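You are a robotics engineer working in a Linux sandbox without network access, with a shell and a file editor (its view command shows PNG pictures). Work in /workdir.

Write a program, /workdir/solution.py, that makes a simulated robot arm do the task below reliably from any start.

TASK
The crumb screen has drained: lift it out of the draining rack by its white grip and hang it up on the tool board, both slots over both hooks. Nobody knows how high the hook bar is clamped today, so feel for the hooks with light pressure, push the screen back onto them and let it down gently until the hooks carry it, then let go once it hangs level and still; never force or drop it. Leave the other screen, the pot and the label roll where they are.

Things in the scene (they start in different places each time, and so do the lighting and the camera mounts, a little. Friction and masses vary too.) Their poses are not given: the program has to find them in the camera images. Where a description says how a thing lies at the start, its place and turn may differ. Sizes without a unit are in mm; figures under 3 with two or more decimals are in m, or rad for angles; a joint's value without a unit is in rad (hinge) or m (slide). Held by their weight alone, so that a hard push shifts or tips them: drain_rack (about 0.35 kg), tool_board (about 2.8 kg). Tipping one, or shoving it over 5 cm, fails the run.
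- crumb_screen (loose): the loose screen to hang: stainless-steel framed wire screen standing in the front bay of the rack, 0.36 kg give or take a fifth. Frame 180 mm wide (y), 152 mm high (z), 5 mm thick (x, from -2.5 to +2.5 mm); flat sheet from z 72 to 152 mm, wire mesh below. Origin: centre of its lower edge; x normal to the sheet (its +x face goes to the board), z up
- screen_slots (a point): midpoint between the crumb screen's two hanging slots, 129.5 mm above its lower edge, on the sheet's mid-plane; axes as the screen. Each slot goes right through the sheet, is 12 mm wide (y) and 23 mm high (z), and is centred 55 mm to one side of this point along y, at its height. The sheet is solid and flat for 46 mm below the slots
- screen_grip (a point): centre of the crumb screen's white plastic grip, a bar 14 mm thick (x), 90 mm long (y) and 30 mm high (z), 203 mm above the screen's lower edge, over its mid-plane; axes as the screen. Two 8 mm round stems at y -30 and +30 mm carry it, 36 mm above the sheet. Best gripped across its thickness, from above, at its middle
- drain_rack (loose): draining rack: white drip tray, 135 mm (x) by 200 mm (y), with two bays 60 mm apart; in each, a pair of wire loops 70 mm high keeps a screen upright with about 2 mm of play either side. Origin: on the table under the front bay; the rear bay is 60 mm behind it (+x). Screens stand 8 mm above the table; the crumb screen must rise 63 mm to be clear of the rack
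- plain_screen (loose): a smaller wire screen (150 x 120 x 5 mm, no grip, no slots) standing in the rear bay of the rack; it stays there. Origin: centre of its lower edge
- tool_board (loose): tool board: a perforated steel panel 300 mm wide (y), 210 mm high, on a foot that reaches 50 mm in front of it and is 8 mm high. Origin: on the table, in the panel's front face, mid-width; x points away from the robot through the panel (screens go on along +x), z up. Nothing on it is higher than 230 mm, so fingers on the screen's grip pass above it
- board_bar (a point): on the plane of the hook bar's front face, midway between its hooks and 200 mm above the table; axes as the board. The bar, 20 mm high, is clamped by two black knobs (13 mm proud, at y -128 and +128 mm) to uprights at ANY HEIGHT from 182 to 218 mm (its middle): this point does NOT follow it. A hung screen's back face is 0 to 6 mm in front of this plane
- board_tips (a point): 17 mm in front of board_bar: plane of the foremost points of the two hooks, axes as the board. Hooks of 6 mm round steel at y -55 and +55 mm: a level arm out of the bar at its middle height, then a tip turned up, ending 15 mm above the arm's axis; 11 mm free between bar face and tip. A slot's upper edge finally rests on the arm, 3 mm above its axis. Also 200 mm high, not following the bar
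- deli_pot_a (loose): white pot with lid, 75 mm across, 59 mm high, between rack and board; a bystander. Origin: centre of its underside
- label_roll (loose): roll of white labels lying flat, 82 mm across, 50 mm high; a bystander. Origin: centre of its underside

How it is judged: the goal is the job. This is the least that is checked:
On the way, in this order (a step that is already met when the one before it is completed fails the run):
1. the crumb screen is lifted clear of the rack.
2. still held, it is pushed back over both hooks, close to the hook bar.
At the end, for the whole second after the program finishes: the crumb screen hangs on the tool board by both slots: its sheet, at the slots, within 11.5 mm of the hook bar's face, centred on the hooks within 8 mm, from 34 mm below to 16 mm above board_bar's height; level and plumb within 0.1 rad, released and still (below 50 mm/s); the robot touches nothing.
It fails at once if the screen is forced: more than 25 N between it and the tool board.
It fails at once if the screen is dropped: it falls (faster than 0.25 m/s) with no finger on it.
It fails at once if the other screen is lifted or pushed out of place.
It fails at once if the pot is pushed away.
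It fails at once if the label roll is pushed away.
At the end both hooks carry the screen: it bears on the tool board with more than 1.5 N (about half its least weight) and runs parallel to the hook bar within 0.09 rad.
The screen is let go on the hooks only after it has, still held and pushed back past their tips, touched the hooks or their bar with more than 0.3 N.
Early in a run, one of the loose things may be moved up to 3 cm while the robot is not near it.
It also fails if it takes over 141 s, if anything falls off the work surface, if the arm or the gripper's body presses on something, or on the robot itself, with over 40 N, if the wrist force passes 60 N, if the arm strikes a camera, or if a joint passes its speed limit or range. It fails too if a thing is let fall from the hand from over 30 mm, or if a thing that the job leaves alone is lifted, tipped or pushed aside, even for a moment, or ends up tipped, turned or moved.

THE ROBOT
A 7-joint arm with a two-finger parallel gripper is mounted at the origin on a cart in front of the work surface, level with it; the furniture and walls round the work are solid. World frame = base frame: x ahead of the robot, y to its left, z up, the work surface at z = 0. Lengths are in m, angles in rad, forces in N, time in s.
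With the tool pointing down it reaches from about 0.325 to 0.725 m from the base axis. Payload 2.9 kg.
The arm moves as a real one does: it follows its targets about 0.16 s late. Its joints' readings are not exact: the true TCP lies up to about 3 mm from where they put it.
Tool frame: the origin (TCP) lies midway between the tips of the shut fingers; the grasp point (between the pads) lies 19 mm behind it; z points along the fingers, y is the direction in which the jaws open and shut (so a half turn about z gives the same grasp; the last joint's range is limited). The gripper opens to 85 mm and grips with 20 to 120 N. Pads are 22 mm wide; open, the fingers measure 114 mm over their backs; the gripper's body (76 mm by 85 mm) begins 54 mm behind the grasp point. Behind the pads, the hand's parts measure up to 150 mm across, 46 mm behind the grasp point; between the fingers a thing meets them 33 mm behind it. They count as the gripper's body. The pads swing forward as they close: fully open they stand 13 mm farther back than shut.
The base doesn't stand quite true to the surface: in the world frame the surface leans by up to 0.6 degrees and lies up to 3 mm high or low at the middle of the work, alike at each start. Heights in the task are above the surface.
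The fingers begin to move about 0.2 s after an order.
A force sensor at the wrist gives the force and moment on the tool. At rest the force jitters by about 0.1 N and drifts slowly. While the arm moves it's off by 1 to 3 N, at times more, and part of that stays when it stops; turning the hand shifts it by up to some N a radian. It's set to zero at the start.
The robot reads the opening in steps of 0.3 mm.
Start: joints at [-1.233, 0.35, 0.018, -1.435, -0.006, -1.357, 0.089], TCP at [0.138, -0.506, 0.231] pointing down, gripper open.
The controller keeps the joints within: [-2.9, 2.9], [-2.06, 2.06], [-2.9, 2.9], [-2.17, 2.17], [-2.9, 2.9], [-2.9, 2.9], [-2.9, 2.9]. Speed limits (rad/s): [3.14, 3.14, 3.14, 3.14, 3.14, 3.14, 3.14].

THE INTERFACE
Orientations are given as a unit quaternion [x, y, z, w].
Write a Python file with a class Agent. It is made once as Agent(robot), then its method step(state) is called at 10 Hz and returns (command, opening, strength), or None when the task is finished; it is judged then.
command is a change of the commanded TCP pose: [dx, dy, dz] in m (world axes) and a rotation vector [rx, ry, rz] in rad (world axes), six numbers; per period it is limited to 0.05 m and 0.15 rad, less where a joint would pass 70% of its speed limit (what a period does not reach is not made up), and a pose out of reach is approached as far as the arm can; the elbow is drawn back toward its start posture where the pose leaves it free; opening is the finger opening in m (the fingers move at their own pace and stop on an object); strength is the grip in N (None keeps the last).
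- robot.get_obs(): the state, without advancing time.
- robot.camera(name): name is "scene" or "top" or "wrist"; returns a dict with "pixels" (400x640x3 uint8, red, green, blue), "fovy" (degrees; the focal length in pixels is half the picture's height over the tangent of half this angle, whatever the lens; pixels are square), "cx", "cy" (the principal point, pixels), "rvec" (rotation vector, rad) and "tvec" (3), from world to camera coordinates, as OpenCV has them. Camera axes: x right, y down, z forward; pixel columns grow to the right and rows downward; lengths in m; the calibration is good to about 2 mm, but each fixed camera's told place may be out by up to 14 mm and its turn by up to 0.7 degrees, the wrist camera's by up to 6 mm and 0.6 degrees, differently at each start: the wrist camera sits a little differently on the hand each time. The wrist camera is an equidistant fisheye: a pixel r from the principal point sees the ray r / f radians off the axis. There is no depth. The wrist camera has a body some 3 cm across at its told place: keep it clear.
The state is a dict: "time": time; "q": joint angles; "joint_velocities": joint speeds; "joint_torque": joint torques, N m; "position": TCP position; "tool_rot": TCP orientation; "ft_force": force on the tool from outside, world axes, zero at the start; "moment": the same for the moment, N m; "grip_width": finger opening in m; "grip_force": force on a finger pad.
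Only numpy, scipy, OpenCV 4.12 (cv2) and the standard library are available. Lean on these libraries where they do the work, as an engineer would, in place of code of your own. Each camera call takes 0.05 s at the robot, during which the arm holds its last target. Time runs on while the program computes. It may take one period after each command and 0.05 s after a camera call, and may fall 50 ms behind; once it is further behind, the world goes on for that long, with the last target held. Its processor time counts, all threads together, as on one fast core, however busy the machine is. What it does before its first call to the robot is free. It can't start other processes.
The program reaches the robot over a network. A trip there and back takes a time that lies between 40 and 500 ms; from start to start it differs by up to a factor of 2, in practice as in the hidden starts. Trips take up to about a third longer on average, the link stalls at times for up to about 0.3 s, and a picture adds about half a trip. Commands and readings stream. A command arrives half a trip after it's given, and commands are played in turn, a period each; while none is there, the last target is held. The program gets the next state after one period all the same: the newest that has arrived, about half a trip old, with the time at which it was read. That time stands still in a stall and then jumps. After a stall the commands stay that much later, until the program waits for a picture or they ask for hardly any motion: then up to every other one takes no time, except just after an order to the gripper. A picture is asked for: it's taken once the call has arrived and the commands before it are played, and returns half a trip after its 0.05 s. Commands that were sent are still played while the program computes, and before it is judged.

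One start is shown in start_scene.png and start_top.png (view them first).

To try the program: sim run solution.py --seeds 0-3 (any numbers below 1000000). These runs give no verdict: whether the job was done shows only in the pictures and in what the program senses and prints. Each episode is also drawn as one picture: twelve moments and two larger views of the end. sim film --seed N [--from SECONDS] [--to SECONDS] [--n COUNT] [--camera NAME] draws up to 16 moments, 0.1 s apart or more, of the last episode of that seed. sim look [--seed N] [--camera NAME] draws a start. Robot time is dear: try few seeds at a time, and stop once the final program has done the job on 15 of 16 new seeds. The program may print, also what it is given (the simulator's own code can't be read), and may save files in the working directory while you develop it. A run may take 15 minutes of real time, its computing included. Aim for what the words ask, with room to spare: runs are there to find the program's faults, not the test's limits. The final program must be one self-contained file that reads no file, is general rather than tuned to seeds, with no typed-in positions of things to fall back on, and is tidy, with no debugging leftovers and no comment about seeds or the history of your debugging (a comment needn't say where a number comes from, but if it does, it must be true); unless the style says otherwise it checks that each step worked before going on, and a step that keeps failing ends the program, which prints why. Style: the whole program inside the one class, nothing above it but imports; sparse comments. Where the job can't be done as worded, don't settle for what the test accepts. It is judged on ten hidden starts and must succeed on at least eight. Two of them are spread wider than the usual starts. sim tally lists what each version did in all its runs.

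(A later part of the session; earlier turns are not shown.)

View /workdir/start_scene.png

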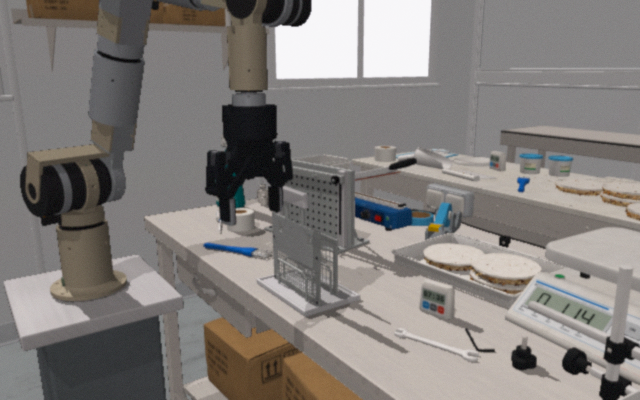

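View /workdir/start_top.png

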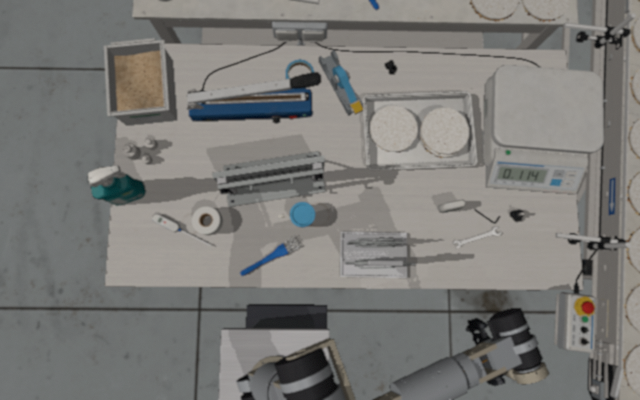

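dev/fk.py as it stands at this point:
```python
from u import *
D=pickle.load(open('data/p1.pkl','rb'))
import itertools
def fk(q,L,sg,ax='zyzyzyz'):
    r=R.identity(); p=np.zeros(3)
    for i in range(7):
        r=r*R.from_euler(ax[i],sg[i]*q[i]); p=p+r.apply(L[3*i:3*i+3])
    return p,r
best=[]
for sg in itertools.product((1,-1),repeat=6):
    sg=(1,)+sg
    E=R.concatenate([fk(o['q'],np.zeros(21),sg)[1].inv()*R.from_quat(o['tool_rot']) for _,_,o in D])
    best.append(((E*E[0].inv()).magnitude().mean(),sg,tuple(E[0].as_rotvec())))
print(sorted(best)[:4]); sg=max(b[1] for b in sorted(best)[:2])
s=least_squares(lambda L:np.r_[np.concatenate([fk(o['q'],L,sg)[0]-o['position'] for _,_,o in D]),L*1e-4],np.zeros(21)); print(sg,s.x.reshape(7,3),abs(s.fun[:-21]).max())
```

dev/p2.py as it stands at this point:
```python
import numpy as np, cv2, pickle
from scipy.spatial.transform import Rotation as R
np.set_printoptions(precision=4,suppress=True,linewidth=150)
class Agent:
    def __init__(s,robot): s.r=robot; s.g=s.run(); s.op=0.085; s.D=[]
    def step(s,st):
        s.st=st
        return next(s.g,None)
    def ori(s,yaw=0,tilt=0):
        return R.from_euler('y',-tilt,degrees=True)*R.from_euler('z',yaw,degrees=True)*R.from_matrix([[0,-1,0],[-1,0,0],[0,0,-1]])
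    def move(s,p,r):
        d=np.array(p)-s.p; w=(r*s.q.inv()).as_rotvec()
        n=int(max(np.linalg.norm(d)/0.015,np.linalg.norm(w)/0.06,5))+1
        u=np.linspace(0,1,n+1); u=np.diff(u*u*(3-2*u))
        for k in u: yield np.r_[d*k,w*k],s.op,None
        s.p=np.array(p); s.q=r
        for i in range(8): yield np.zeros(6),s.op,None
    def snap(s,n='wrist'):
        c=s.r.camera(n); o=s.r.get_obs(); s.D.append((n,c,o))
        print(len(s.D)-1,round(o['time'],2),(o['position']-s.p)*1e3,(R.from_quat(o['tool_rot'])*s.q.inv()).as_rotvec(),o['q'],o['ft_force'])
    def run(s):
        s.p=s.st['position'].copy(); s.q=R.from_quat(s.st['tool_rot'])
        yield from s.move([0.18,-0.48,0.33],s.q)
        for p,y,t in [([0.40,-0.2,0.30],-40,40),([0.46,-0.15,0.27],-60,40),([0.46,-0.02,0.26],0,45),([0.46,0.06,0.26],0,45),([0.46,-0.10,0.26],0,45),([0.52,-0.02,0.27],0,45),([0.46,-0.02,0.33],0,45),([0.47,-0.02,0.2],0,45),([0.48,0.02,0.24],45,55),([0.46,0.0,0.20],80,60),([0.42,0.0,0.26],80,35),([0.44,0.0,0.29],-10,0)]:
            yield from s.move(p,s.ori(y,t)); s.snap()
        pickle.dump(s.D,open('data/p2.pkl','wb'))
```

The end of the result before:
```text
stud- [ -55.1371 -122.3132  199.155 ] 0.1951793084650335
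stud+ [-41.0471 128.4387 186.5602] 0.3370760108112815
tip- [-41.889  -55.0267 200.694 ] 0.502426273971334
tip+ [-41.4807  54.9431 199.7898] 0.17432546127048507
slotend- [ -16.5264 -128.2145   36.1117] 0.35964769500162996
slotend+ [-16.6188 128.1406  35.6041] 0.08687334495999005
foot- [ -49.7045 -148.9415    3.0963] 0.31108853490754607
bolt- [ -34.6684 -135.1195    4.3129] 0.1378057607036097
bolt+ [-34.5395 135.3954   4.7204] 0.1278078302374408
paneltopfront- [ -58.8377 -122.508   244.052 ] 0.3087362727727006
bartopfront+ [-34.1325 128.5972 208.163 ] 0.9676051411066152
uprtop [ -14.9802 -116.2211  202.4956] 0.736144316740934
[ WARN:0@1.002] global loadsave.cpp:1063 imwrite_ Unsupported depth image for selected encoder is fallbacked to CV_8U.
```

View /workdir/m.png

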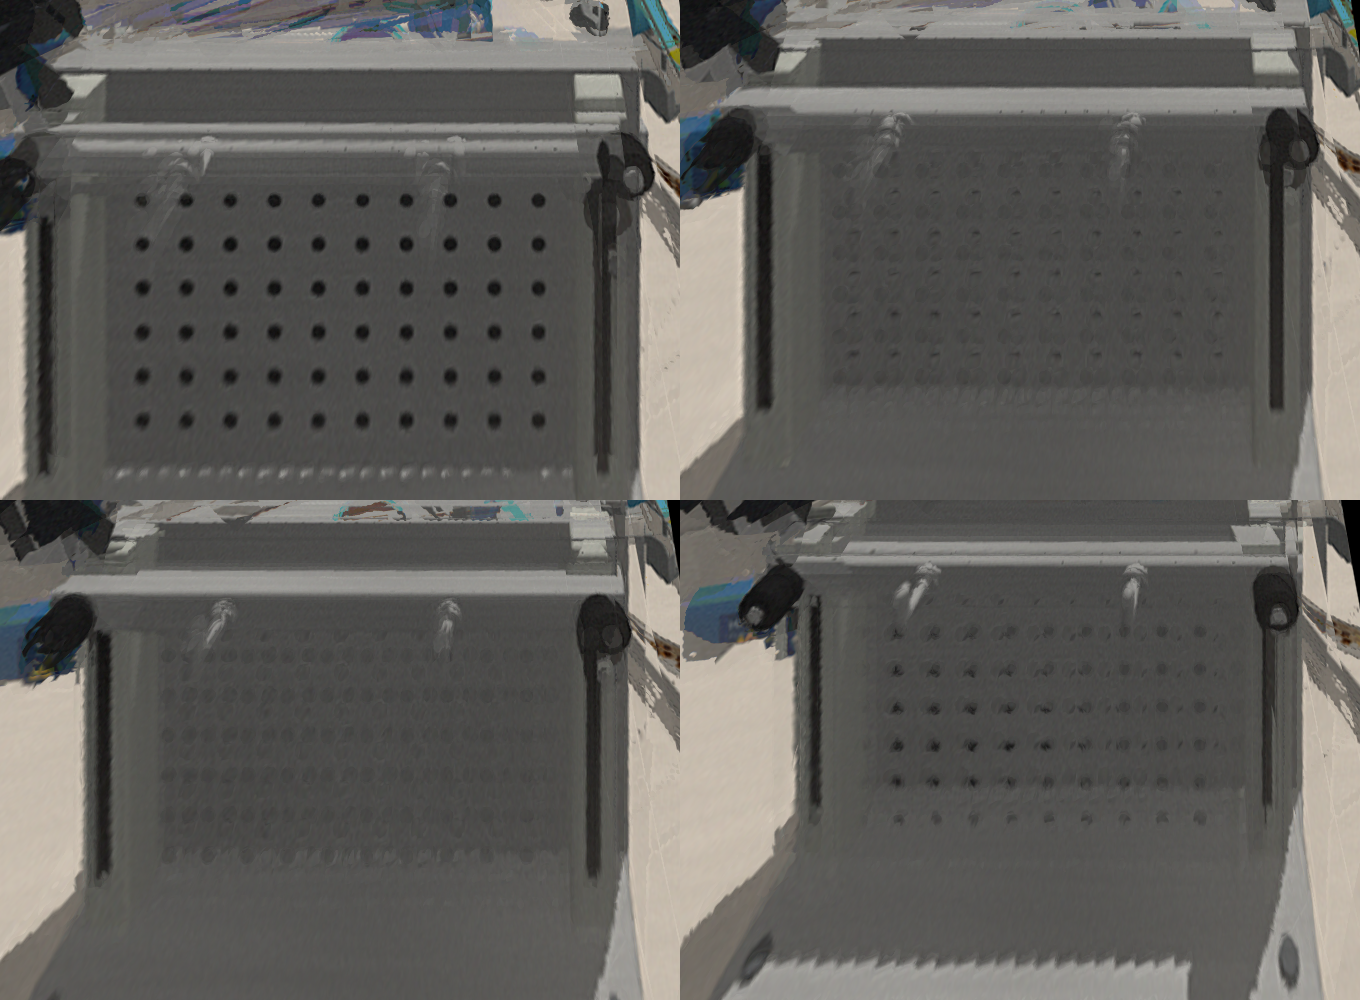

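```bash
cd /workdir; for s in $(seq 7 26); do sim look --seed $s --camera scene; done >/dev/null; for s in $(seq 7 26); do sim look --seed $s --camera top; done > /dev/null; python3 -c "
import cv2,numpy as np
I=[cv2.imread(f'pics/look_{i}.png')[110:350,150:470] for i in range(8,28)]
cv2.imwrite('m.png',np.vstack([np.hstack(I[i:i+5]) for i in range(0,20,5)]))
I=[cv2.imread(f'pics/look_{i}.png')[90:310,140:500] for i in range(28,48)]
cv2.imwrite('m2.png',np.vstack([np.hstack(I[i:i+5]) for i in range(0,20,5)]))"
```

View /workdir/m.png

View /workdir/m2.png

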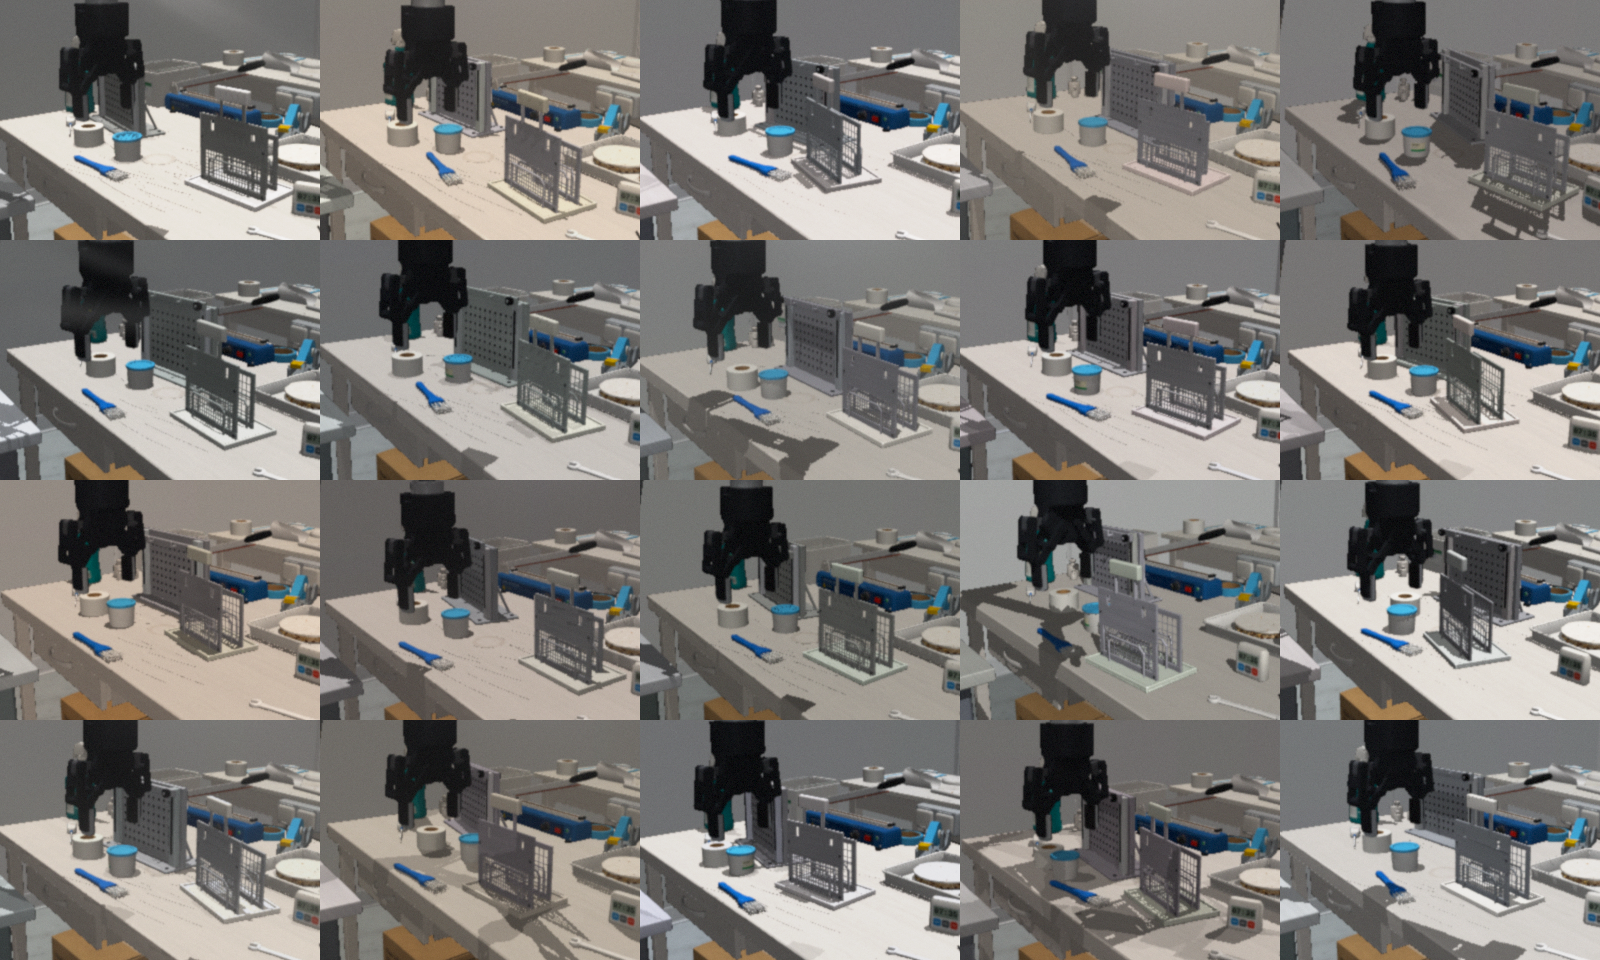

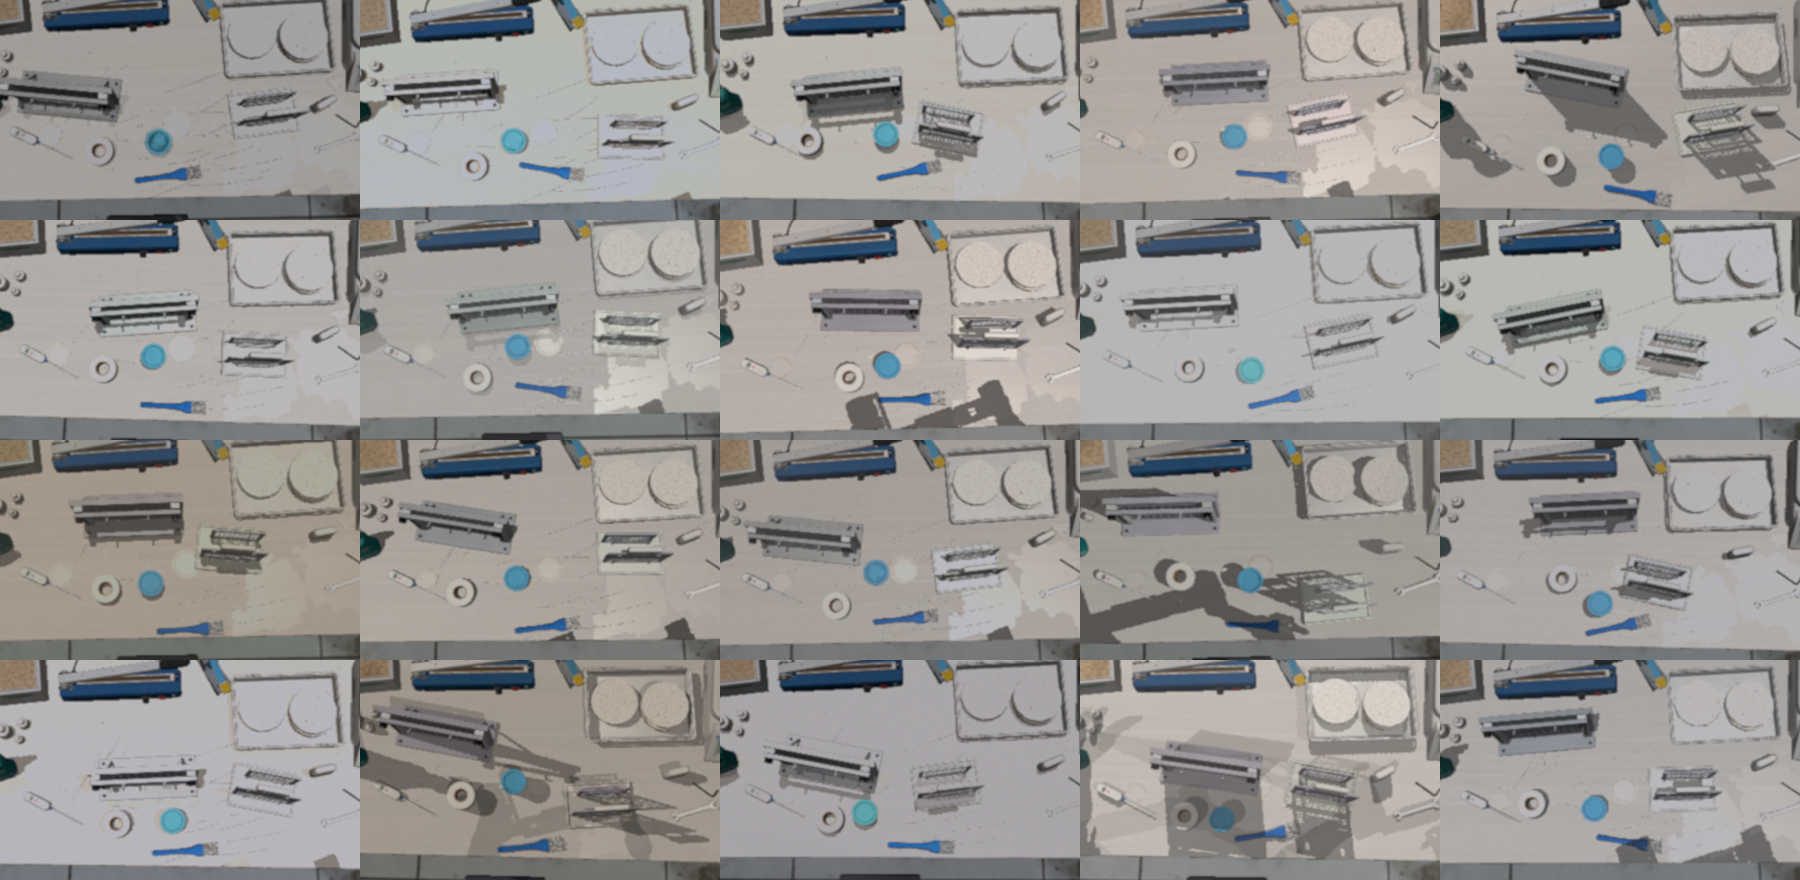

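```bash
cd /workdir; cat > dev/head.py <<'E'
from collections import deque
from types import SimpleNamespace

import cv2
import numpy as np
from scipy import ndimage
from scipy.optimize import least_squares
from scipy.spatial import cKDTree
from scipy.spatial.transform import Rotation


class Agent:
    """Hangs the crumb screen on the tool board. Poses are 4x4 matrices; units are m, rad, N."""

    class Failed(Exception):
        pass

    # Screen frame.
    SLOT_Z, GRIP_Z, RACK_FLOOR = 0.1295, 0.203, 0.008
    # Board frame. The bar's face and the perforations were measured from pictures.
    BAR_X = -0.028
    TIPS_X = BAR_X - 0.017
    PITCH = 0.022
    HOLES = np.mgrid[0:1, 0:10, 0:6].reshape(3, -1).T * PITCH + [0, -4.5 * PITCH, 0.035]
    # Tool axes in the screen's or the board's frame: fingers down, jaws along x.
    DOWN = np.array([[0, -1, 0, 0], [-1, 0, 0, 0], [0, 0, -1, 0], [0, 0, 0, 1.0]])

E
cat > dev/vision.py <<'E'
    # ---- geometry

    @staticmethod
    def pose(position=(0, 0, 0), rotvec=(0, 0, 0)):
        T = np.eye(4)
        T[:3, :3] = cv2.Rodrigues(np.array(rotvec, float))[0]
        T[:3, 3] = position
        return T

    @staticmethod
    def apply(T, points):
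        return np.asarray(points) @ T[:3, :3].T + T[:3, 3]

    @staticmethod
    def gap(a, b):
        """Shift and turn from pose a to pose b."""
        turn = Rotation.from_matrix(b[:3, :3] @ a[:3, :3].T)
        return np.r_[b[:3, 3] - a[:3, 3], turn.as_rotvec()]

    @staticmethod
    def unit(v):
        return v / (np.linalg.norm(v, axis=-1, keepdims=True) + 1e-12)

    # ---- pictures

    def picture(self):
        shot = self.robot.camera("wrist")
        told = np.linalg.inv(self.pose(np.ravel(shot["tvec"]), np.ravel(shot["rvec"])))
        rgb = cv2.GaussianBlur(shot["pixels"].astype(np.float32), (0, 0), 0.7)
        view = SimpleNamespace(
            told=told, rgb=rgb, grey=rgb.mean(2), free=np.ones(rgb.shape[:2], np.float32),
            focal=len(rgb) / 2 / np.tan(np.radians(shot["fovy"]) / 2),
            centre=np.array([shot["cx"], shot["cy"]]))
        half = self.state["grip_width"] / 2
        outline = [(0.017, half - 0.006, 0), (0.017, half + 0.014, 0), (0.022, half + 0.04, -0.055),
                   (0.022, half - 0.006, -0.055), (0.03, 0.08, -0.09), (0.03, 0.01, -0.09)]
        for side in (1, -1):
            finger = [(s * x, side * y, z) for x, y, z in outline for s in (1, -1)]
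            hull = cv2.convexHull(np.int32(self.project(view, self.tool(), finger)))
            cv2.fillConvexPoly(view.free, hull, 0)
        return view

    def project(self, view, frame, points):
        p = self.apply(np.linalg.inv(view.told @ self.mount) @ frame, points)
        r = np.hypot(p[..., 0], p[..., 1]) + 1e-12
        return p[..., :2] * (view.focal * np.arctan2(r, p[..., 2]) / r)[..., None] + view.centre

    def eye(self, view, frame):
        return (np.linalg.inv(frame) @ view.told @ self.mount)[:3, 3]

    @staticmethod
    def sample(image, pixels):
        grid = np.float32(pixels).reshape(len(pixels), -1, 2)
        return cv2.remap(image, grid, None, cv2.INTER_LINEAR).reshape(pixels.shape[:-1] + image.shape[2:])

    def search(self, points, kinds, evidence, height, near=None, count=4):
        """Best upright poses for a point model, in reach of the arm or close to the pose `near`.

        evidence(plane, kind) gives a function of yaw that scores a horizontal plane of points."""
        cell, pad = 0.003, 40
        if near is None:
            low, high, yaws = np.array([0.28, -0.55]), np.array([0.78, 0.45]), np.arange(-0.7, 0.71, 0.035)
        else:
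            low, high = near[:2, 3] - 0.05, near[:2, 3] + 0.05
            yaws = np.arctan2(near[1, 0], near[0, 0]) + np.arange(-0.2, 0.21, 0.02)
        nx, ny = np.int32((high - low) / cell)
        grid = np.moveaxis(np.mgrid[-pad:nx + pad, -pad:ny + pad], 0, -1) * cell + low
        score = np.zeros((len(yaws), nx, ny), np.float32)
        for z, kind in sorted(set(zip(points[:, 2], kinds))):
            layer = evidence(np.dstack([grid, np.full(grid.shape[:2], z + height)]), kind)
            group = points[(points[:, 2] == z) & (kinds == kind)]
            for total, yaw in zip(score, yaws):
                votes = layer(yaw)
                for i, j, _ in np.rint(self.apply(self.pose(rotvec=(0, 0, yaw)), group) / cell).astype(int) + pad:
                    total += votes[i:i + nx, j:j + ny]
        best = score.max(0)
        peaks = np.argwhere((best == ndimage.maximum_filter(best, 5)) & (best > 0))
        peaks = peaks[np.argsort(-best[tuple(peaks.T)])[:count]]
        return [self.pose((*(low + cell * np.array([i, j])), height), (0, 0, yaws[score[:, i, j].argmax()]))
                for i, j in peaks]

    def adjust(self, misfit, frame, step, spread, scale):
        """Small motion of `frame`, in its own axes, that best removes a misfit in pixels."""
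        def residuals(x):
            e = misfit(frame @ self.pose(x[:3], x[3:])) / scale
            return np.r_[np.sign(e) * np.sqrt(np.log1p(e * e)), x / spread]
        return least_squares(residuals, step, x_scale=spread, max_nfev=15).x

    # ---- seeing the screen

    def screen_edges(self):
        # In mm, mirrored in y: start y z, end y z, outward y z, x, half thickness, rounding, samples.
        table = [(90, 10, 90, 146, 1, 0, 0, 2.5, 0, 18), (3, 152, 20, 152, 0, 1, 0, 2.5, 0, 3),
                 (44, 152, 86, 152, 0, 1, 0, 2.5, 0, 7), (3, 152, 20, 152, 0, 1, -2.5, 0, 0, 3),
                 (44, 152, 86, 152, 0, 1, -2.5, 0, 0, 7), (4, 72, 72, 72, 0, -1, 0, 2.5, 0, 9),
                 (49, 126, 49, 138, 1, 0, 0, 2.5, 0, 4), (61, 126, 61, 138, -1, 0, 0, 2.5, 0, 4),
                 (52, 141, 58, 141, 0, -1, 0, 2.5, 0, 3), (52, 118, 58, 118, 0, 1, -2.5, 0, 0, 3),
                 (30, 160, 30, 176, 1, 0, 0, 0, 4, 3), (30, 160, 30, 176, -1, 0, 0, 0, 4, 3),
                 (41, 195, 41, 211, 1, 0, 0, 3, 4, 4), (4, 214, 36, 214, 0, 1, 0, 3, 4, 6),
                 (4, 192, 36, 192, 0, -1, 0, 3, 4, 6)]
        rows = [(x, s * y, z, 0, s * out_y, out_z, half, radius)
                for y0, z0, y1, z1, out_y, out_z, x, half, radius, n in table
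                for y, z in np.linspace((y0, z0), (y1, z1), n) for s in (1, -1)]
        rows = np.array(rows)
        return SimpleNamespace(at=rows[:, :3] / 1000, out=rows[:, 3:6], along=np.cross([1, 0, 0], rows[:, 3:6]),
                               half=rows[:, 6] / 1000, radius=rows[:, 7] / 1000)

    def screen_outline(self, view, screen):
        """Points of the outline as seen from the camera, their pixels, and their normals in the picture."""
        edges = self.edges
        out = self.unit(np.cross(edges.at - self.eye(view, screen), edges.along))
        out *= np.sign((out * edges.out).sum(1))[:, None]
        points = edges.at + out * edges.radius[:, None]
        points[:, 0] += np.sign(out[:, 0]) * edges.half
        pixels = self.project(view, screen, points)
        along = self.unit(self.project(view, screen, points + 0.001 * edges.along) - pixels)
        return points, pixels, along[:, ::-1] * [1, -1]

    def nearest_edges(self, view, pixels, normals, reach):
        """Signed distance along each normal to the likeliest edge, and whether there is one."""
        offsets = np.arange(-reach - 1.5, reach + 1.6, 0.5)
        line = pixels[:, None] + offsets[:, None] * normals[:, None]
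        along = (normals[:, ::-1] * [1, -1])[:, None]
        profile = np.mean([self.sample(view.rgb, line + k * along) for k in (-2, -1, 0, 1, 2)], 0)
        slope = np.linalg.norm(profile[:, 2:] - profile[:, :-2], axis=2)
        before, here, after = slope[:, :-2], slope[:, 1:-1], slope[:, 2:]
        offsets = offsets[2:-2]
        merit = (here >= before) * (here > after) * (here > 3) * here / (here + 10) * np.exp(-(offsets / reach) ** 2)
        pick = np.arange(len(pixels)), merit.argmax(1)
        bend = np.minimum(before[pick] - 2 * here[pick] + after[pick], -1e-6)
        found = (merit[pick] > 0) & (self.sample(view.free, line).min(1) > 0.99)
        return offsets[pick[1]] + 0.25 * (before[pick] - after[pick]) / bend, found

    def fit_screen(self, view, guess):
        spread = np.array([0.01, 0.01, 0.005, 0.012, 0.03, 0.05])
        screen, step = guess, np.zeros(6)
        for reach in (8, 5, 3, 2, 1.5):
            points, pixels, normals = self.screen_outline(view, screen)
            shift, found = self.nearest_edges(view, pixels, normals, reach)
            if found.sum() < 40:
                return 0, guess
            step = self.adjust(
                lambda T: (((self.project(view, T, points) - pixels) * normals).sum(1) - shift)[found],
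                guess, step, spread, reach / 4)
            screen = guess @ self.pose(step[:3], step[3:])
        return np.mean(found & (abs(shift) < 0.8)), screen

    def find_screen(self, view, near=None):
        """Share of the outline that was matched, and the pose."""
        log = np.log(view.grey + 10)
        gx, gy = cv2.Scharr(log, -1, 1, 0) / 32, cv2.Scharr(log, -1, 0, 1) / 32
        weight = view.free / (gx * gx + gy * gy + 0.025 ** 2)
        field = cv2.GaussianBlur(np.dstack([gx * gx - gy * gy, 2 * gx * gy]) * weight[..., None], (0, 0), 1.8)

        def evidence(plane, upright):
            pixels = self.project(view, np.eye(4), plane)
            c, s = np.moveaxis(self.sample(field, pixels), 2, 0).copy()

            def direction(axis):
                return np.float32(np.moveaxis(self.project(view, self.pose(axis), plane) - pixels, 2, 0)).copy()

            def agreement(u, v):
                return (c * (v * v - u * u) - 2 * s * u * v) / (u * u + v * v + 1e-9)

            if upright:
                votes = agreement(*direction((0, 0, 0.001)))
                return lambda yaw: votes
            dx, dy = direction((0.001, 0, 0)), direction((0, 0.001, 0))
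            return lambda yaw: agreement(*(dy - float(np.tan(yaw)) * dx))

        guesses = self.search(self.edges.at, self.edges.along[:, 2] != 0, evidence, self.RACK_FLOOR, near)
        leans = [self.pose((-0.12 * lean, 0, 0), (0, lean, 0)) for lean in (-0.05, 0.05)]
        guesses += [guess @ lean for guess in guesses[:1] for lean in leans] + ([] if near is None else [near])
        return max((self.fit_screen(view, guess) for guess in guesses), key=lambda fit: fit[0], default=(0, None))

    # ---- seeing the board

    def dark_spots(self, view):
        dark = 1 - view.grey / (cv2.morphologyEx(view.grey, cv2.MORPH_CLOSE, np.ones((11, 11))) + 1e-3)
        count, labels, stats, _ = cv2.connectedComponentsWithStats(np.uint8(dark * view.free > 0.28))
        small = [i for i in range(1, count) if 3 <= stats[i, 4] <= 100 and stats[i, 2:4].max() <= 14]
        return np.reshape(ndimage.center_of_mass(dark - 0.23, labels, small), (-1, 2))[:, ::-1]

    def fit_board(self, view, spots, guess):
        spread = np.array([0.01, 0.01, 0.005, 0.012, 0.012, 0.05])
        board, step = guess, np.zeros(6)
        for reach in (4, 2.5, 1.5, 0.7):
            distance, index = spots.query(self.project(view, board, self.HOLES))
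            found = distance < reach
            if found.sum() < 15:
                return 0, guess
            step = self.adjust(lambda T: (self.project(view, T, self.HOLES) - spots.data[index])[found].ravel(),
                               guess, step, spread, reach / 3)
            board = guess @ self.pose(step[:3], step[3:])
        # Without both end columns and the lowest row, the grid could be matched one hole out.
        found = found.reshape(10, 6)
        anchored = min(found[0].sum(), found[-1].sum()) >= 2 and found[:, 0].sum() >= 4
        return found.mean() * (1 if anchored else 0.5), board

    def find_board(self, view, near=None):
        """Share of the holes that were matched, and the pose."""
        spots = self.dark_spots(view)
        if len(spots) < 15:
            return 0, None
        blank = np.ones(view.grey.shape, np.uint8)
        blank[tuple(np.rint(spots[:, ::-1]).astype(int).T)] = 0
        closeness = np.exp(-(cv2.distanceTransform(blank, cv2.DIST_L2, 5) / 3) ** 2)

        def evidence(plane, _):
            votes = self.sample(closeness, self.project(view, np.eye(4), plane))
            return lambda yaw: votes

        spots = cKDTree(spots)
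        fits = [self.fit_board(view, spots, guess)
                for guess in self.search(self.HOLES, np.zeros(len(self.HOLES)), evidence, 0, near)]
        best = max(fits, key=lambda fit: fit[0], default=(0, None))
        if best[0]:
            shifts = [self.pose((0, i * self.PITCH, j * self.PITCH)) for i in (-1, 0, 1) for j in (-1, 0, 1) if i or j]
            fits += [self.fit_board(view, spots, best[1] @ shift) for shift in shifts]
        standing = [fit for fit in fits if abs(fit[1][2, 3]) < 0.02]
        return max(standing, key=lambda fit: fit[0] - 3 * fit[1][2, 3], default=(0, None))

    def bar_height(self, sightings):
        """Rough height of the hook bar, from its black knobs and their bright studs."""
        heights = np.arange(0.178, 0.2221, 0.0005)
        turn = np.linspace(0, 2 * np.pi, 16, endpoint=False)
        circle = np.c_[0 * turn, np.cos(turn), np.sin(turn)]
        score = np.zeros(len(heights))
        for view, seen in sightings:
            board = view.told @ self.mount @ seen
            for y in (-0.128, 0.128):
                centres = np.array([[(self.BAR_X - 0.0135, y, z)] for z in heights])
                stud, knob = (self.project(view, board, centres + r * circle) for r in (0.002, 0.0065))
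                contrast = (np.log(self.sample(view.grey, stud) + 10) - np.log(self.sample(view.grey, knob) + 10))
                score += np.maximum(contrast.mean(1), 0) * (self.sample(view.free, knob).min(1) > 0.99)
        return heights[score.argmax()] if score.max() > 0.4 else None

E
cat > dev/t1.py <<'E'
import pickle,time
exec(open('dev/head.py').read()+open('dev/vision.py').read())
np.set_printoptions(precision=1,suppress=True,linewidth=150)
a=Agent(); a.mount=np.eye(4); a.edges=a.screen_edges()
a.tool=lambda:a.pose(a.state['position'],Rotation.from_quat(a.state['tool_rot']).as_rotvec())
D=pickle.load(open('data/p1.pkl','rb'))[2:]+pickle.load(open('data/p2.pkl','rb'))
I=[]
for k,(n,c,o) in enumerate(D):
    a.robot=SimpleNamespace(camera=lambda n:c); a.state=o
    v=a.picture(); t=time.process_time()
    q,T=a.find_board(v); print(k,'B %.2f'%q,a.gap(np.eye(4),T)*1e3 if q else '', a.bar_height([(v,np.linalg.inv(v.told)@T)]) if q else '','%.2f'%(time.process_time()-t))
    if k in(0,1,2,3,8,9,10,11,13):
        t=time.process_time();q,T=a.find_screen(v); print('      S %.2f'%q,a.gap(np.eye(4),T@a.pose((0,0,.13)))*1e3,'%.2f'%(time.process_time()-t))
        im=cv2.resize(np.uint8(c['pixels'][...,::-1]*(.6+.4*v.free[...,None])),None,fx=2,fy=2)
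        for p in a.screen_outline(v,T)[1]: cv2.circle(im,tuple(np.int32(p*2+1)),1,(0,0,255),-1)
        I.append(im[:660,140:780])
cv2.imwrite('m.png',np.vstack([np.hstack(I[i:i+3]) for i in (0,3,6)]))
E
python3 dev/t1.py
```

View /workdir/m.png

```text
0 B 0.00   0.10
      S 0.93 [ 492.2 -364.3  134.2   15.3  -13.7  -54.4] 0.72
1 B 0.00   0.11
      S 0.89 [ 491.4 -365.2  136.7   14.1  -15.8  -53.4] 0.70
2 B 0.80 [ 621.6  -23.1   -0.1    9.5  -10.  -176.3] 0.1935 0.19
      S 0.83 [ 490.2 -371.3  135.2    8.4  -14.6  -56.2] 0.65
3 B 0.00   0.13
      S 0.53 [ 489.8 -347.2  130.9  -18.5   -9.1 -115.8] 0.68
4 B 0.63 [ 618.8  -12.6   -3.4   14.7   -3.8 -175.3] 0.195 0.21
5 B 0.98 [ 618.1  -13.5   -2.3   16.9   -4.8 -174.2] None 0.23
6 B 1.00 [ 619.4  -19.1   -0.1   15.1   -8.9 -176.3] 0.1925 0.19
7 B 0.15 [ 613.9  -34.1   -4.6   15.    -1.5 -177.1] None 0.19
8 B 0.38 [ 596.6   -4.   -19.4   15.9   -8.4 -173.8] 0.21550000000000002 0.21
      S 0.87 [ 489.4 -363.9  135.4   15.2  -16.7  -52.6] 0.69
9 B 0.00   0.08
      S 0.86 [ 491.1 -365.7  136.    13.6  -11.3  -53.6] 0.67
10 B 0.21 [ 619.1  -41.9  -19.9   12.6  -12.  -176.8] None 0.20
      S 0.92 [ 491.5 -368.9  135.9   10.7  -12.1  -56.4] 0.73
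11 B 1.00 [ 620.6  -18.     0.1   13.6   -6.9 -176.2] 0.193 0.19
      S 0.49 [286.8   9.9 127.6  -8.8  68.4  -3.6] 0.74
12 B 0.67 [ 619.3  -14.    -0.6   15.5   -5.2 -175.2] 0.194 0.24
13 B 0.97 [ 618.3  -13.6   -2.    16.1   -3.6 -175.2] 0.194 0.21
      S 0.39 [ 617.3  -51.5  138.5   13.4   71.5 -183.4] 0.72
14 B 0.42 [ 617.2  -13.6   -3.4   15.4   -1.9 -175.4] None 0.20
15 B 0.82 [ 618.3  -13.6   -2.1   14.5   -3.5 -175.3] None 0.19
16 B 0.82 [ 618.5  -12.2   -2.1   14.9   -3.  -173.2] 0.1945 0.21
17 B 0.77 [ 614.8  -11.7   -3.4   15.4    0.2 -174.7] 0.1945 0.22
18 B 1.00 [ 618.4  -17.9   -2.2   12.    -4.3 -177.2] 0.1935 0.20
19 B 0.38 [ 619.5  -14.1   -3.4   13.7   -4.6 -175.9] 0.1945 0.21
20 B 0.27 [ 615.8  -35.5   -4.3   14.9   -4.6 -175. ] None 0.21
```

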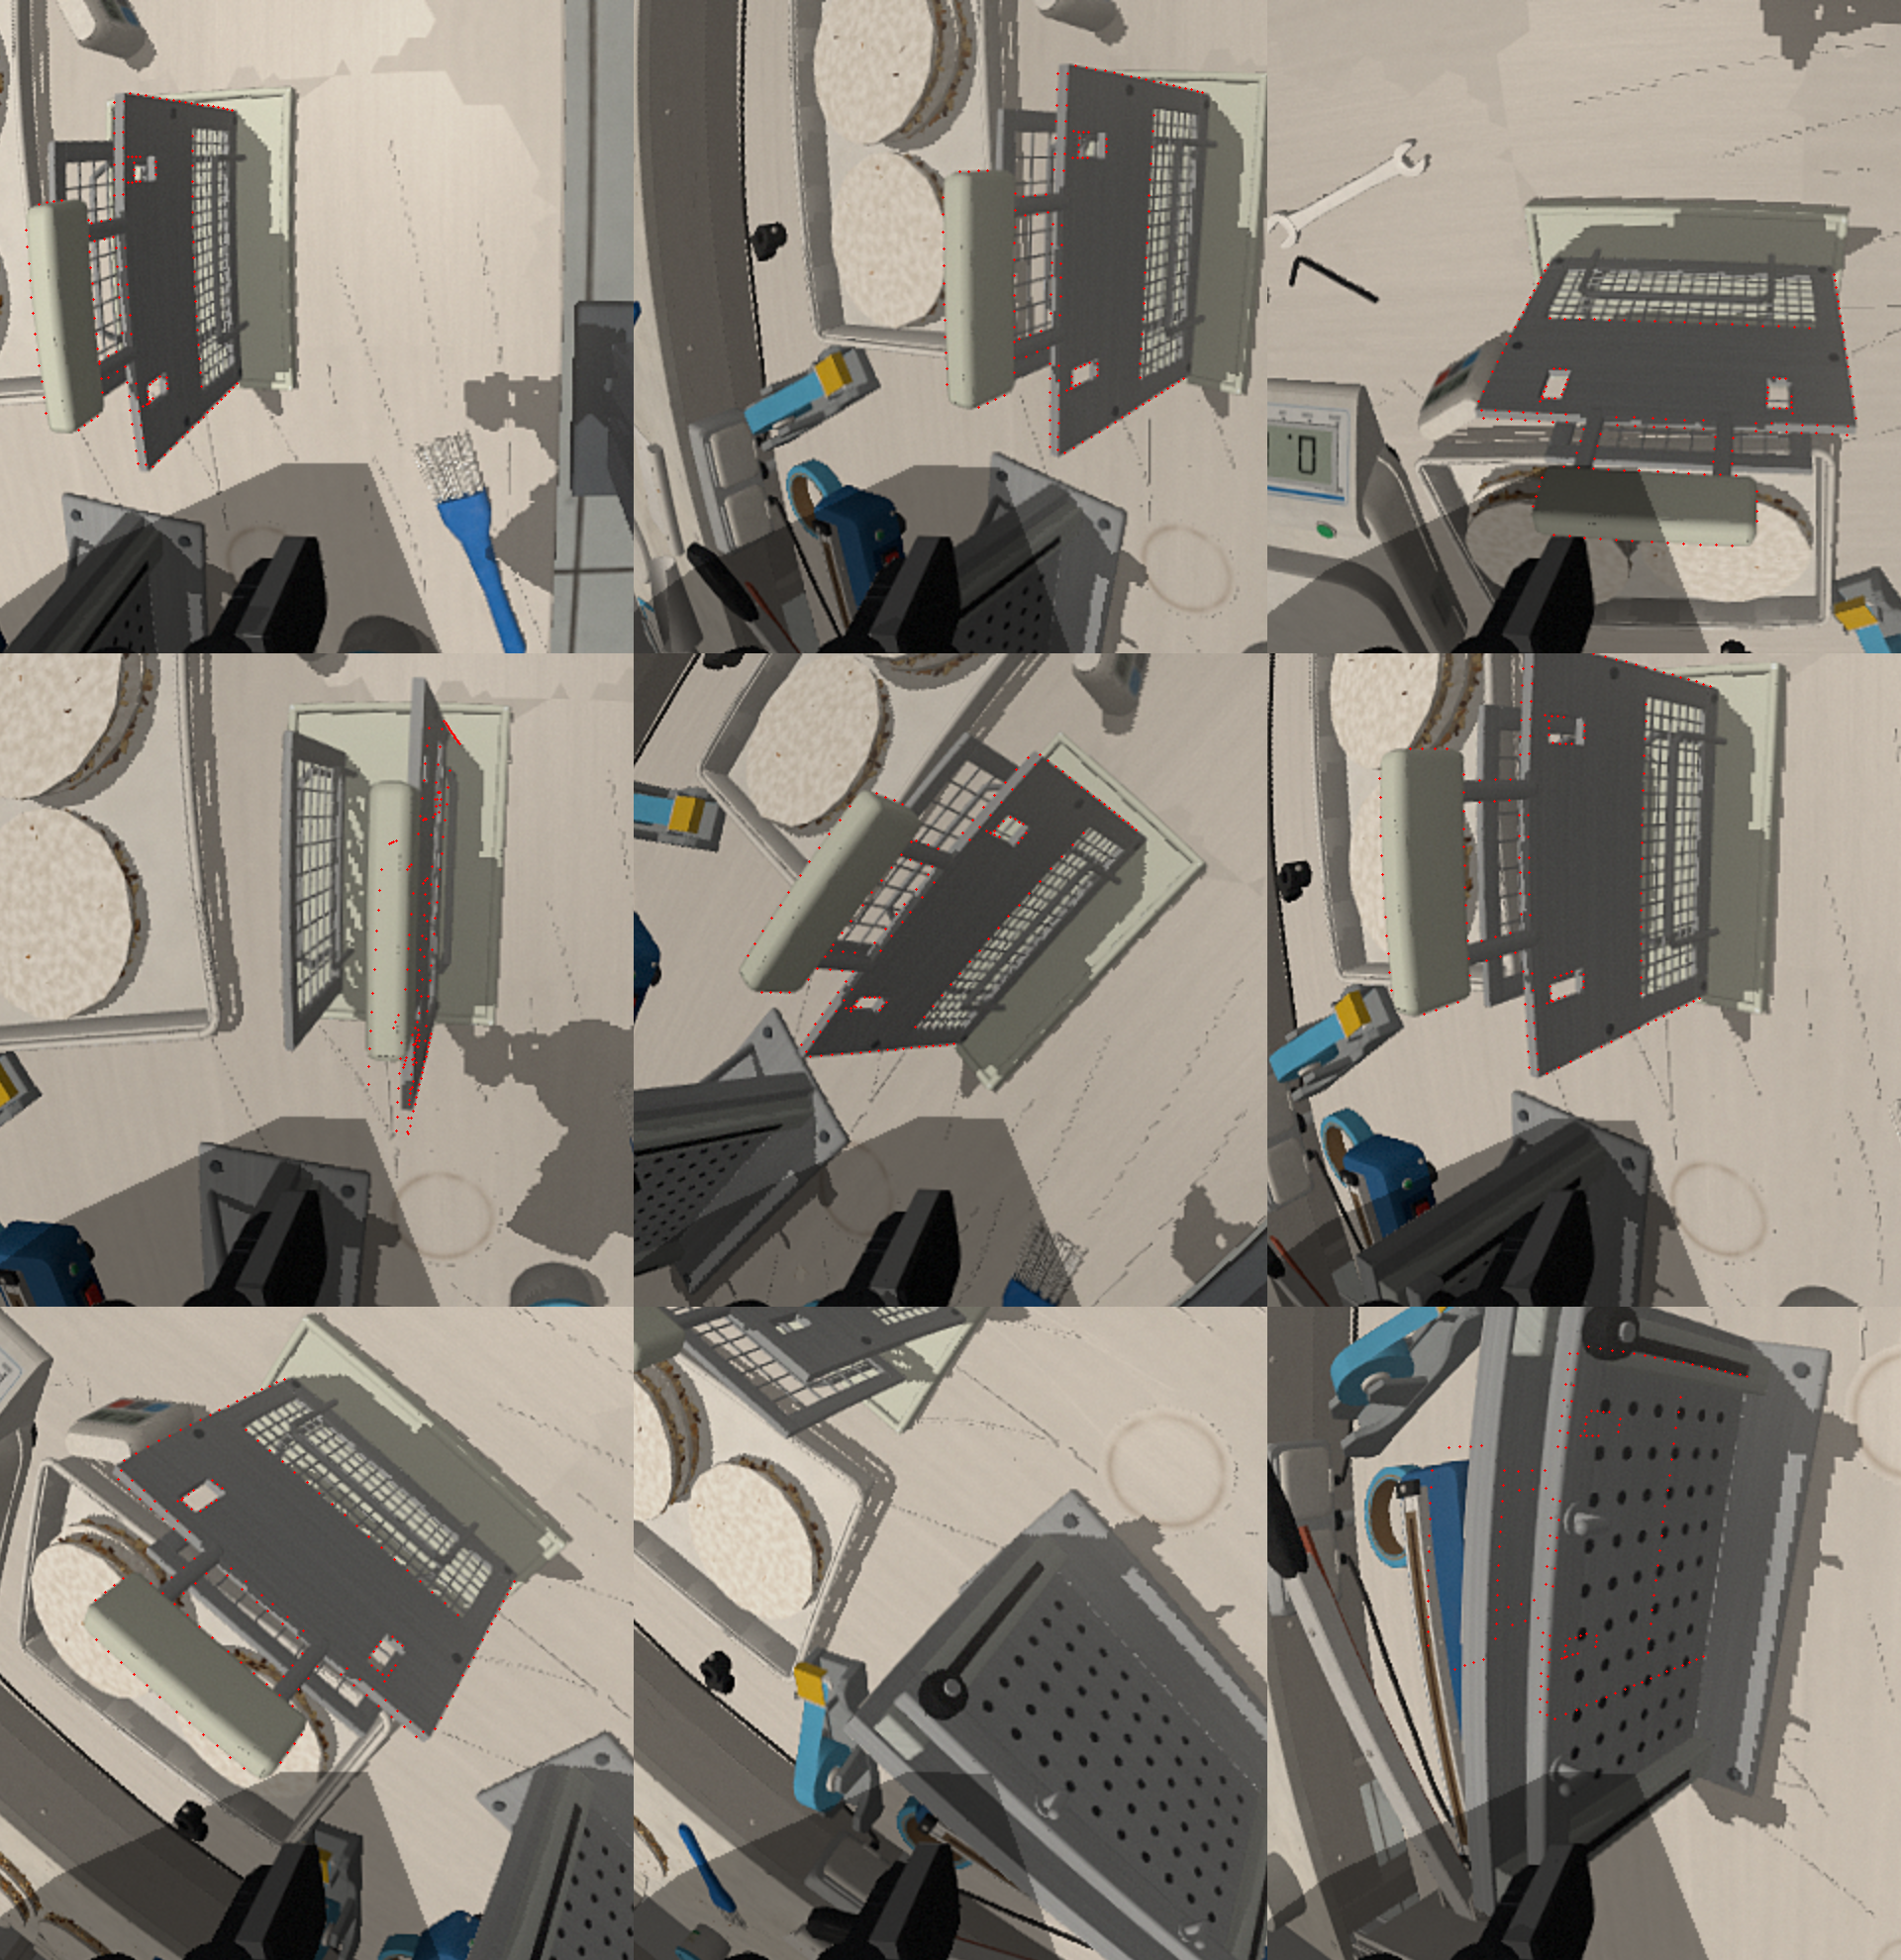

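```bash
cd /workdir; python3 - <<'E'
s=open('dev/vision.py').read()
i=s.index("        outline = [(0.017"); j=s.index("        for side in (1, -1):\n            finger")
s=s[:i]+'''        tip = -0.3 * half
        outline = [(0.014, half - 0.005, tip), (0.014, half + 0.012, tip), (0.02, half + 0.025, -0.06),
                   (0.014, half - 0.005, -0.06), (0.022, 0.075, -0.1), (0.022, 0.01, -0.1)]
'''+s[j:]
open('dev/vision.py','w').write(s)
E
cat > dev/task.py <<'E'
    def __init__(self, robot):
        cv2.setNumThreads(1)
        self.robot = robot
        self.edges = self.screen_edges()
        self.mount = np.eye(4)
        self.sightings = {"screen": [], "board": []}
        self.history = deque(maxlen=30)
        self.state = self.target = self.board = self.hold = None
        self.opening, self.strength = 0.085, 20
        self.script = self.run()

    def step(self, state):
        self.fresh = not self.history or state["time"] > self.state["time"]
        self.state = state
        if self.fresh:
            self.history.append(state)
        try:
            return next(self.script, None)
        except self.Failed as reason:
            print("Stopped:", reason)
            return None

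    # ---- the job

    def run(self):
        self.target = self.tool()
        screen, board = yield from self.survey()
        board = yield from self.inspect("board", board, [(-0.16, 0.01, 0.27, -0.6, 0.4), (-0.19, -0.04, 0.29, 0.3, 0.3)])
        print('h',self.bar_height(self.sightings["board"]))
        h=self.bar_height(self.sightings["board"])
        screen = yield from self.inspect("screen", screen, [(-0.08, 0.04, 0.27, -0.9, 0.35), (-0.14, -0.02, 0.26, 0.5, 0.35), (-0.11, 0.03, 0.25, 0, 0)])
        self.calibrate()
        screen=self.latest("screen")
        yield from self.pick(screen)
        yield from self.experiment(h)

    def survey(self):
        """Sweep the wrist camera across the arm's reach until both things have been seen."""
        yield from self.move(self.pose((0, 0, 0.08)) @ self.target)
        found = {}
        for bearing, turn in ((-0.8, -1.1), (-0.1, -0.8), (0.4, -0.3), (-0.45, -1.1), (-0.8, -0.3), (-1.0, -0.9)):
            radius = 0.37
            yield from self.move(self.viewpoint(np.eye(4), radius * np.cos(bearing), radius * np.sin(bearing), 0.32, turn, 0.35))
            yield from self.settle()
            view = self.picture()
            for name in sorted(self.sightings.keys() - found.keys()):
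                seen = self.recognise(name, view)
                if seen is not None:
                    found[name] = seen
            if len(found) == 2:
                return found["screen"], found["board"]
        raise self.Failed("could not find the " + " or the ".join(self.sightings.keys() - found.keys()))

    def viewpoint(self, frame, x, y, z, turn, tilt):
        T = frame @ self.pose((x, y, z), (0, -tilt, 0)) @ self.pose(rotvec=(0, 0, turn)) @ self.DOWN
        # The elbow's range keeps the wrist this far from the shoulder.
        while np.linalg.norm(self.apply(T, (0, 0, -0.313)) - (0, 0, 0.228)) < 0.42:
            T[2, 3] += 0.005
        return T

    def recognise(self, name, view, near=None):
        share, seen = (self.find_screen if name == "screen" else self.find_board)(view, near)
        return seen if share > (0.62 if name == "screen" else 0.5) else None

    def inspect(self, name, frame, viewpoints):
        for where in viewpoints:
            yield from self.move(self.viewpoint(frame, *where))
            yield from self.settle()
            view = self.picture()
            seen = self.recognise(name, view, frame)
            if seen is not None:
                frame = seen
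                self.sightings[name].append((view, np.linalg.inv(view.told @ self.mount) @ seen))
        return frame

    def latest(self, name):
        view, seen = self.sightings[name][-1]
        return view.told @ self.mount @ seen

    def calibrate(self):
        """Correct the camera's mount so that all views agree on where each thing is."""
        middle = self.pose((0, 0, 0.11))
        noise = {"screen": [0.0008] * 3 + [0.004] * 3, "board": [0.0008] * 3 + [0.002] * 3}
        spread = np.array([0.003] * 3 + [0.006] * 3)

        def residuals(x):
            mount, parts = self.pose(x[:3], x[3:]), [x / spread]
            for name, sightings in self.sightings.items():
                poses = [view.told @ mount @ seen @ middle for view, seen in sightings]
                gaps = np.array([self.gap(poses[-1], T) for T in poses])
                parts.append(((gaps - gaps.mean(0)) / noise[name]).ravel())
            return np.concatenate(parts)

        x = least_squares(residuals, np.zeros(6), x_scale=spread).x
        self.mount = self.pose(x[:3], x[3:])

    def pick(self, screen):
        grasp = screen @ self.pose((0, 0, self.GRIP_Z - 0.019)) @ self.DOWN
        above = self.pose((0, 0, 0.065)) @ grasp
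        self.opening = 0.05
        yield from self.move(above)
        yield from self.settle()
        yield from self.move(grasp, 0.05)
        yield from self.settle()
        for self.opening in np.linspace(0.04, 0.008, 12):
            yield from self.wait(1)
        self.opening, self.strength = 0.0, 70
        yield from self.wait(15)
        self.hold = np.linalg.inv(self.tool()) @ screen
        self.picture()
        yield from self.move(self.target @ self.pose((0, 0, -0.08)), 0.03)
        yield from self.settle()
        self.picture()

    def held_at(self, x, y, z):
        """Tool pose that puts the screen's slots at this point of the board's frame."""
        return self.board @ self.pose((x, y, z - self.SLOT_Z)) @ np.linalg.inv(self.hold)

    def experiment(self,h):
        self.board=self.latest("board")
        yield from self.move(self.pose((0,0,.08))@self.target,.08)
        yield from self.move(self.held_at(-.17,0,.3),.1)
        for x in (-.17,-.13):
            yield from self.move(self.held_at(x,0,h+.018),.08)
            yield from self.settle()
            s=self.recognise("board",self.picture(),self.board)
            if s is not None: self.board=s
        yield from self.move(self.held_at(-.056,0,h+.018),.05)
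        yield from self.wait(20); self.picture()
        f0=self.state['ft_force']
        for i in range(60):
            yield self.send(self.pose(self.board[:3,0]*.0002)@self.target)
            if (f0-self.state['ft_force'])@self.board[:3,0]>1.5: break
        yield from self.wait(20)
        for i in range(60):
            yield self.send(self.pose(-self.board[:3,2]*.0002)@self.target)
        yield from self.wait(15); self.picture()

    # ---- motion

    def tool(self, state=None):
        state = state or self.state
        return self.pose(state["position"], Rotation.from_quat(state["tool_rot"]).as_rotvec())

    def send(self, target):
        command, self.target = self.gap(self.target, target), target
        return command, self.opening, self.strength

    def wait(self, periods):
        for _ in range(periods):
            yield self.send(self.target)

    def move(self, goal, speed=0.16):
        start = self.target
        way = self.gap(start, goal)
        periods = 3 + int(10 * max(np.linalg.norm(way[:3]) / speed, np.linalg.norm(way[3:]) / 0.7))
        for u in np.linspace(0, 1, periods + 1)[1:]:
            part = way * u * u * (3 - 2 * u)
            target = self.pose(rotvec=part[3:]) @ start
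            target[:3, 3] = start[:3, 3] + part[:3]
            yield self.send(target)

    def settle(self):
        """Wait for the arm to come to rest, and write off any motion that the controller dropped."""
        yield from self.wait(6)
        for _ in range(25):
            yield from self.wait(1)
            if self.fresh and np.ptp([s["position"] for s in list(self.history)[-3:]], axis=0).max() < 0.0004:
                break
        error = self.gap(self.tool(), self.target)
        if np.linalg.norm(error[:3]) > 0.003 or np.linalg.norm(error[3:]) > 0.01:
            self.target = self.tool()

E
cat > dev/log.py <<'E'


import pickle, os, time as _t
np.set_printoptions(precision=1, suppress=True, linewidth=150)
_Base = Agent
class Agent(_Base):
    def __init__(s, robot):
        s.L = []; s.P = []
        class Rb:
            def camera(_, n):
                c = robot.camera(n); s.P.append(dict(c=c, st=s.state, mount=s.mount, hold=s.hold, rec=[])); return c
        super().__init__(Rb())
    def recognise(s, name, view, near=None):
        r = super().recognise(name, view, near); s.P[-1]['rec'].append((name, near, r))
        print('%.1f pic%d' % (s.state['time'], len(s.P) - 1), name, '%.2f' % s.q, None if r is None else s.gap(np.eye(4), r) * 1e3); return r
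    def find_screen(s, *a):
        r = super().find_screen(*a); s.q = r[0]; return r
    def find_board(s, *a):
        r = super().find_board(*a); s.q = r[0]; return r
    def calibrate(s):
        r = super().calibrate(); print('mount', s.gap(np.eye(4), s.mount) * 1e3)
        for n, S in s.sightings.items():
            G = np.array([s.gap(np.eye(4), v.told @ s.mount @ e @ s.pose((0, 0, .11))) * 1e3 for v, e in S]); print('  ', n, G[-1], 'ptp', np.ptp(G, axis=0))
        return r
    def step(s, st):
        try: r = super().step(st)
        except Exception:
            import traceback; print(traceback.format_exc()); r = None
        g = s.script; ph = []
        while g is not None and hasattr(g, 'gi_code'): ph.append(g.gi_code.co_name); g = g.gi_yieldfrom
        s.L.append((st, s.target, '/'.join(ph[1:]), s.board, s.hold))
        if r is None:
            n = '/workdir/data/r_%d.pkl' % (s.P[0]['c']['cx'] * 1e4 % 1e5); print('log', n, 't=%.1f' % st['time'])
            pickle.dump((s.L, s.P), open(n, 'wb'))
        return r
E
cat > dev/build.sh <<'E'
cd /workdir; cat dev/head.py dev/task.py dev/vision.py | sed -e :a -e '/^\n*$/{$d;N;ba' -e '}' > solution.py; cat solution.py dev/log.py > dev/logged.py
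E
sh dev/build.sh; sim run dev/logged.py --seeds 1
```

```text
seed 1: ran (72.07 s, 2.13 s of it while the program computed)
  peaks (forces smoothed over 0.04 s; joint_speed as a share of its limit): {'wrist_N': 7.13, 'joint_speed': 0.38}
  printed:
    4.6 pic0 board 0.31 None
    4.6 pic0 screen 0.63 [ 495.  -369.2    7.5    8.6  -16.2  -59.9]
    8.9 pic1 board 0.97 [ 620.6  -16.7   -0.2   14.5   -7.2 -174.8]
    12.2 pic2 board 1.00 [ 618.8  -17.4   -2.1   13.5   -4.7 -176. ]
    15.9 pic3 board 0.82 [ 618.3  -12.7   -2.3   15.8   -3.3 -174.7]
    h 0.1935
    20.3 pic4 screen 0.88 [ 494.3 -368.     5.5    9.   -18.1  -54.9]
    24.4 pic5 screen 0.92 [ 491.9 -362.1    5.7   14.1  -12.3  -54.5]
    27.6 pic6 screen 0.89 [ 492.3 -363.     2.7   11.4   -4.8  -56.6]
    mount [ 3.3 -0.7 -1.8  3.1  2.1  0.2]
       screen [ 487.7 -366.2  113.7    8.3   -2.6  -56.1] ptp [ 0.4  1.2  2.1  2.  11.7  1.6]
       board [ 613.9  -17.2  107.5   12.3   -2.  -175.3] ptp [0.3 0.4 0.6 0.1 0.8 0.8]
    48.2 pic9 board 0.82 [ 614.6  -16.    -2.8   11.4   -1.5 -175.8]
    50.6 pic10 board 0.63 [ 614.7  -16.    -2.8   10.8   -2.7 -175.8]
    log /workdir/data/r_10103.pkl t=70.0
seed 1 drawn, picture: /workdir/pics/film_4_1.png
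1 run
```

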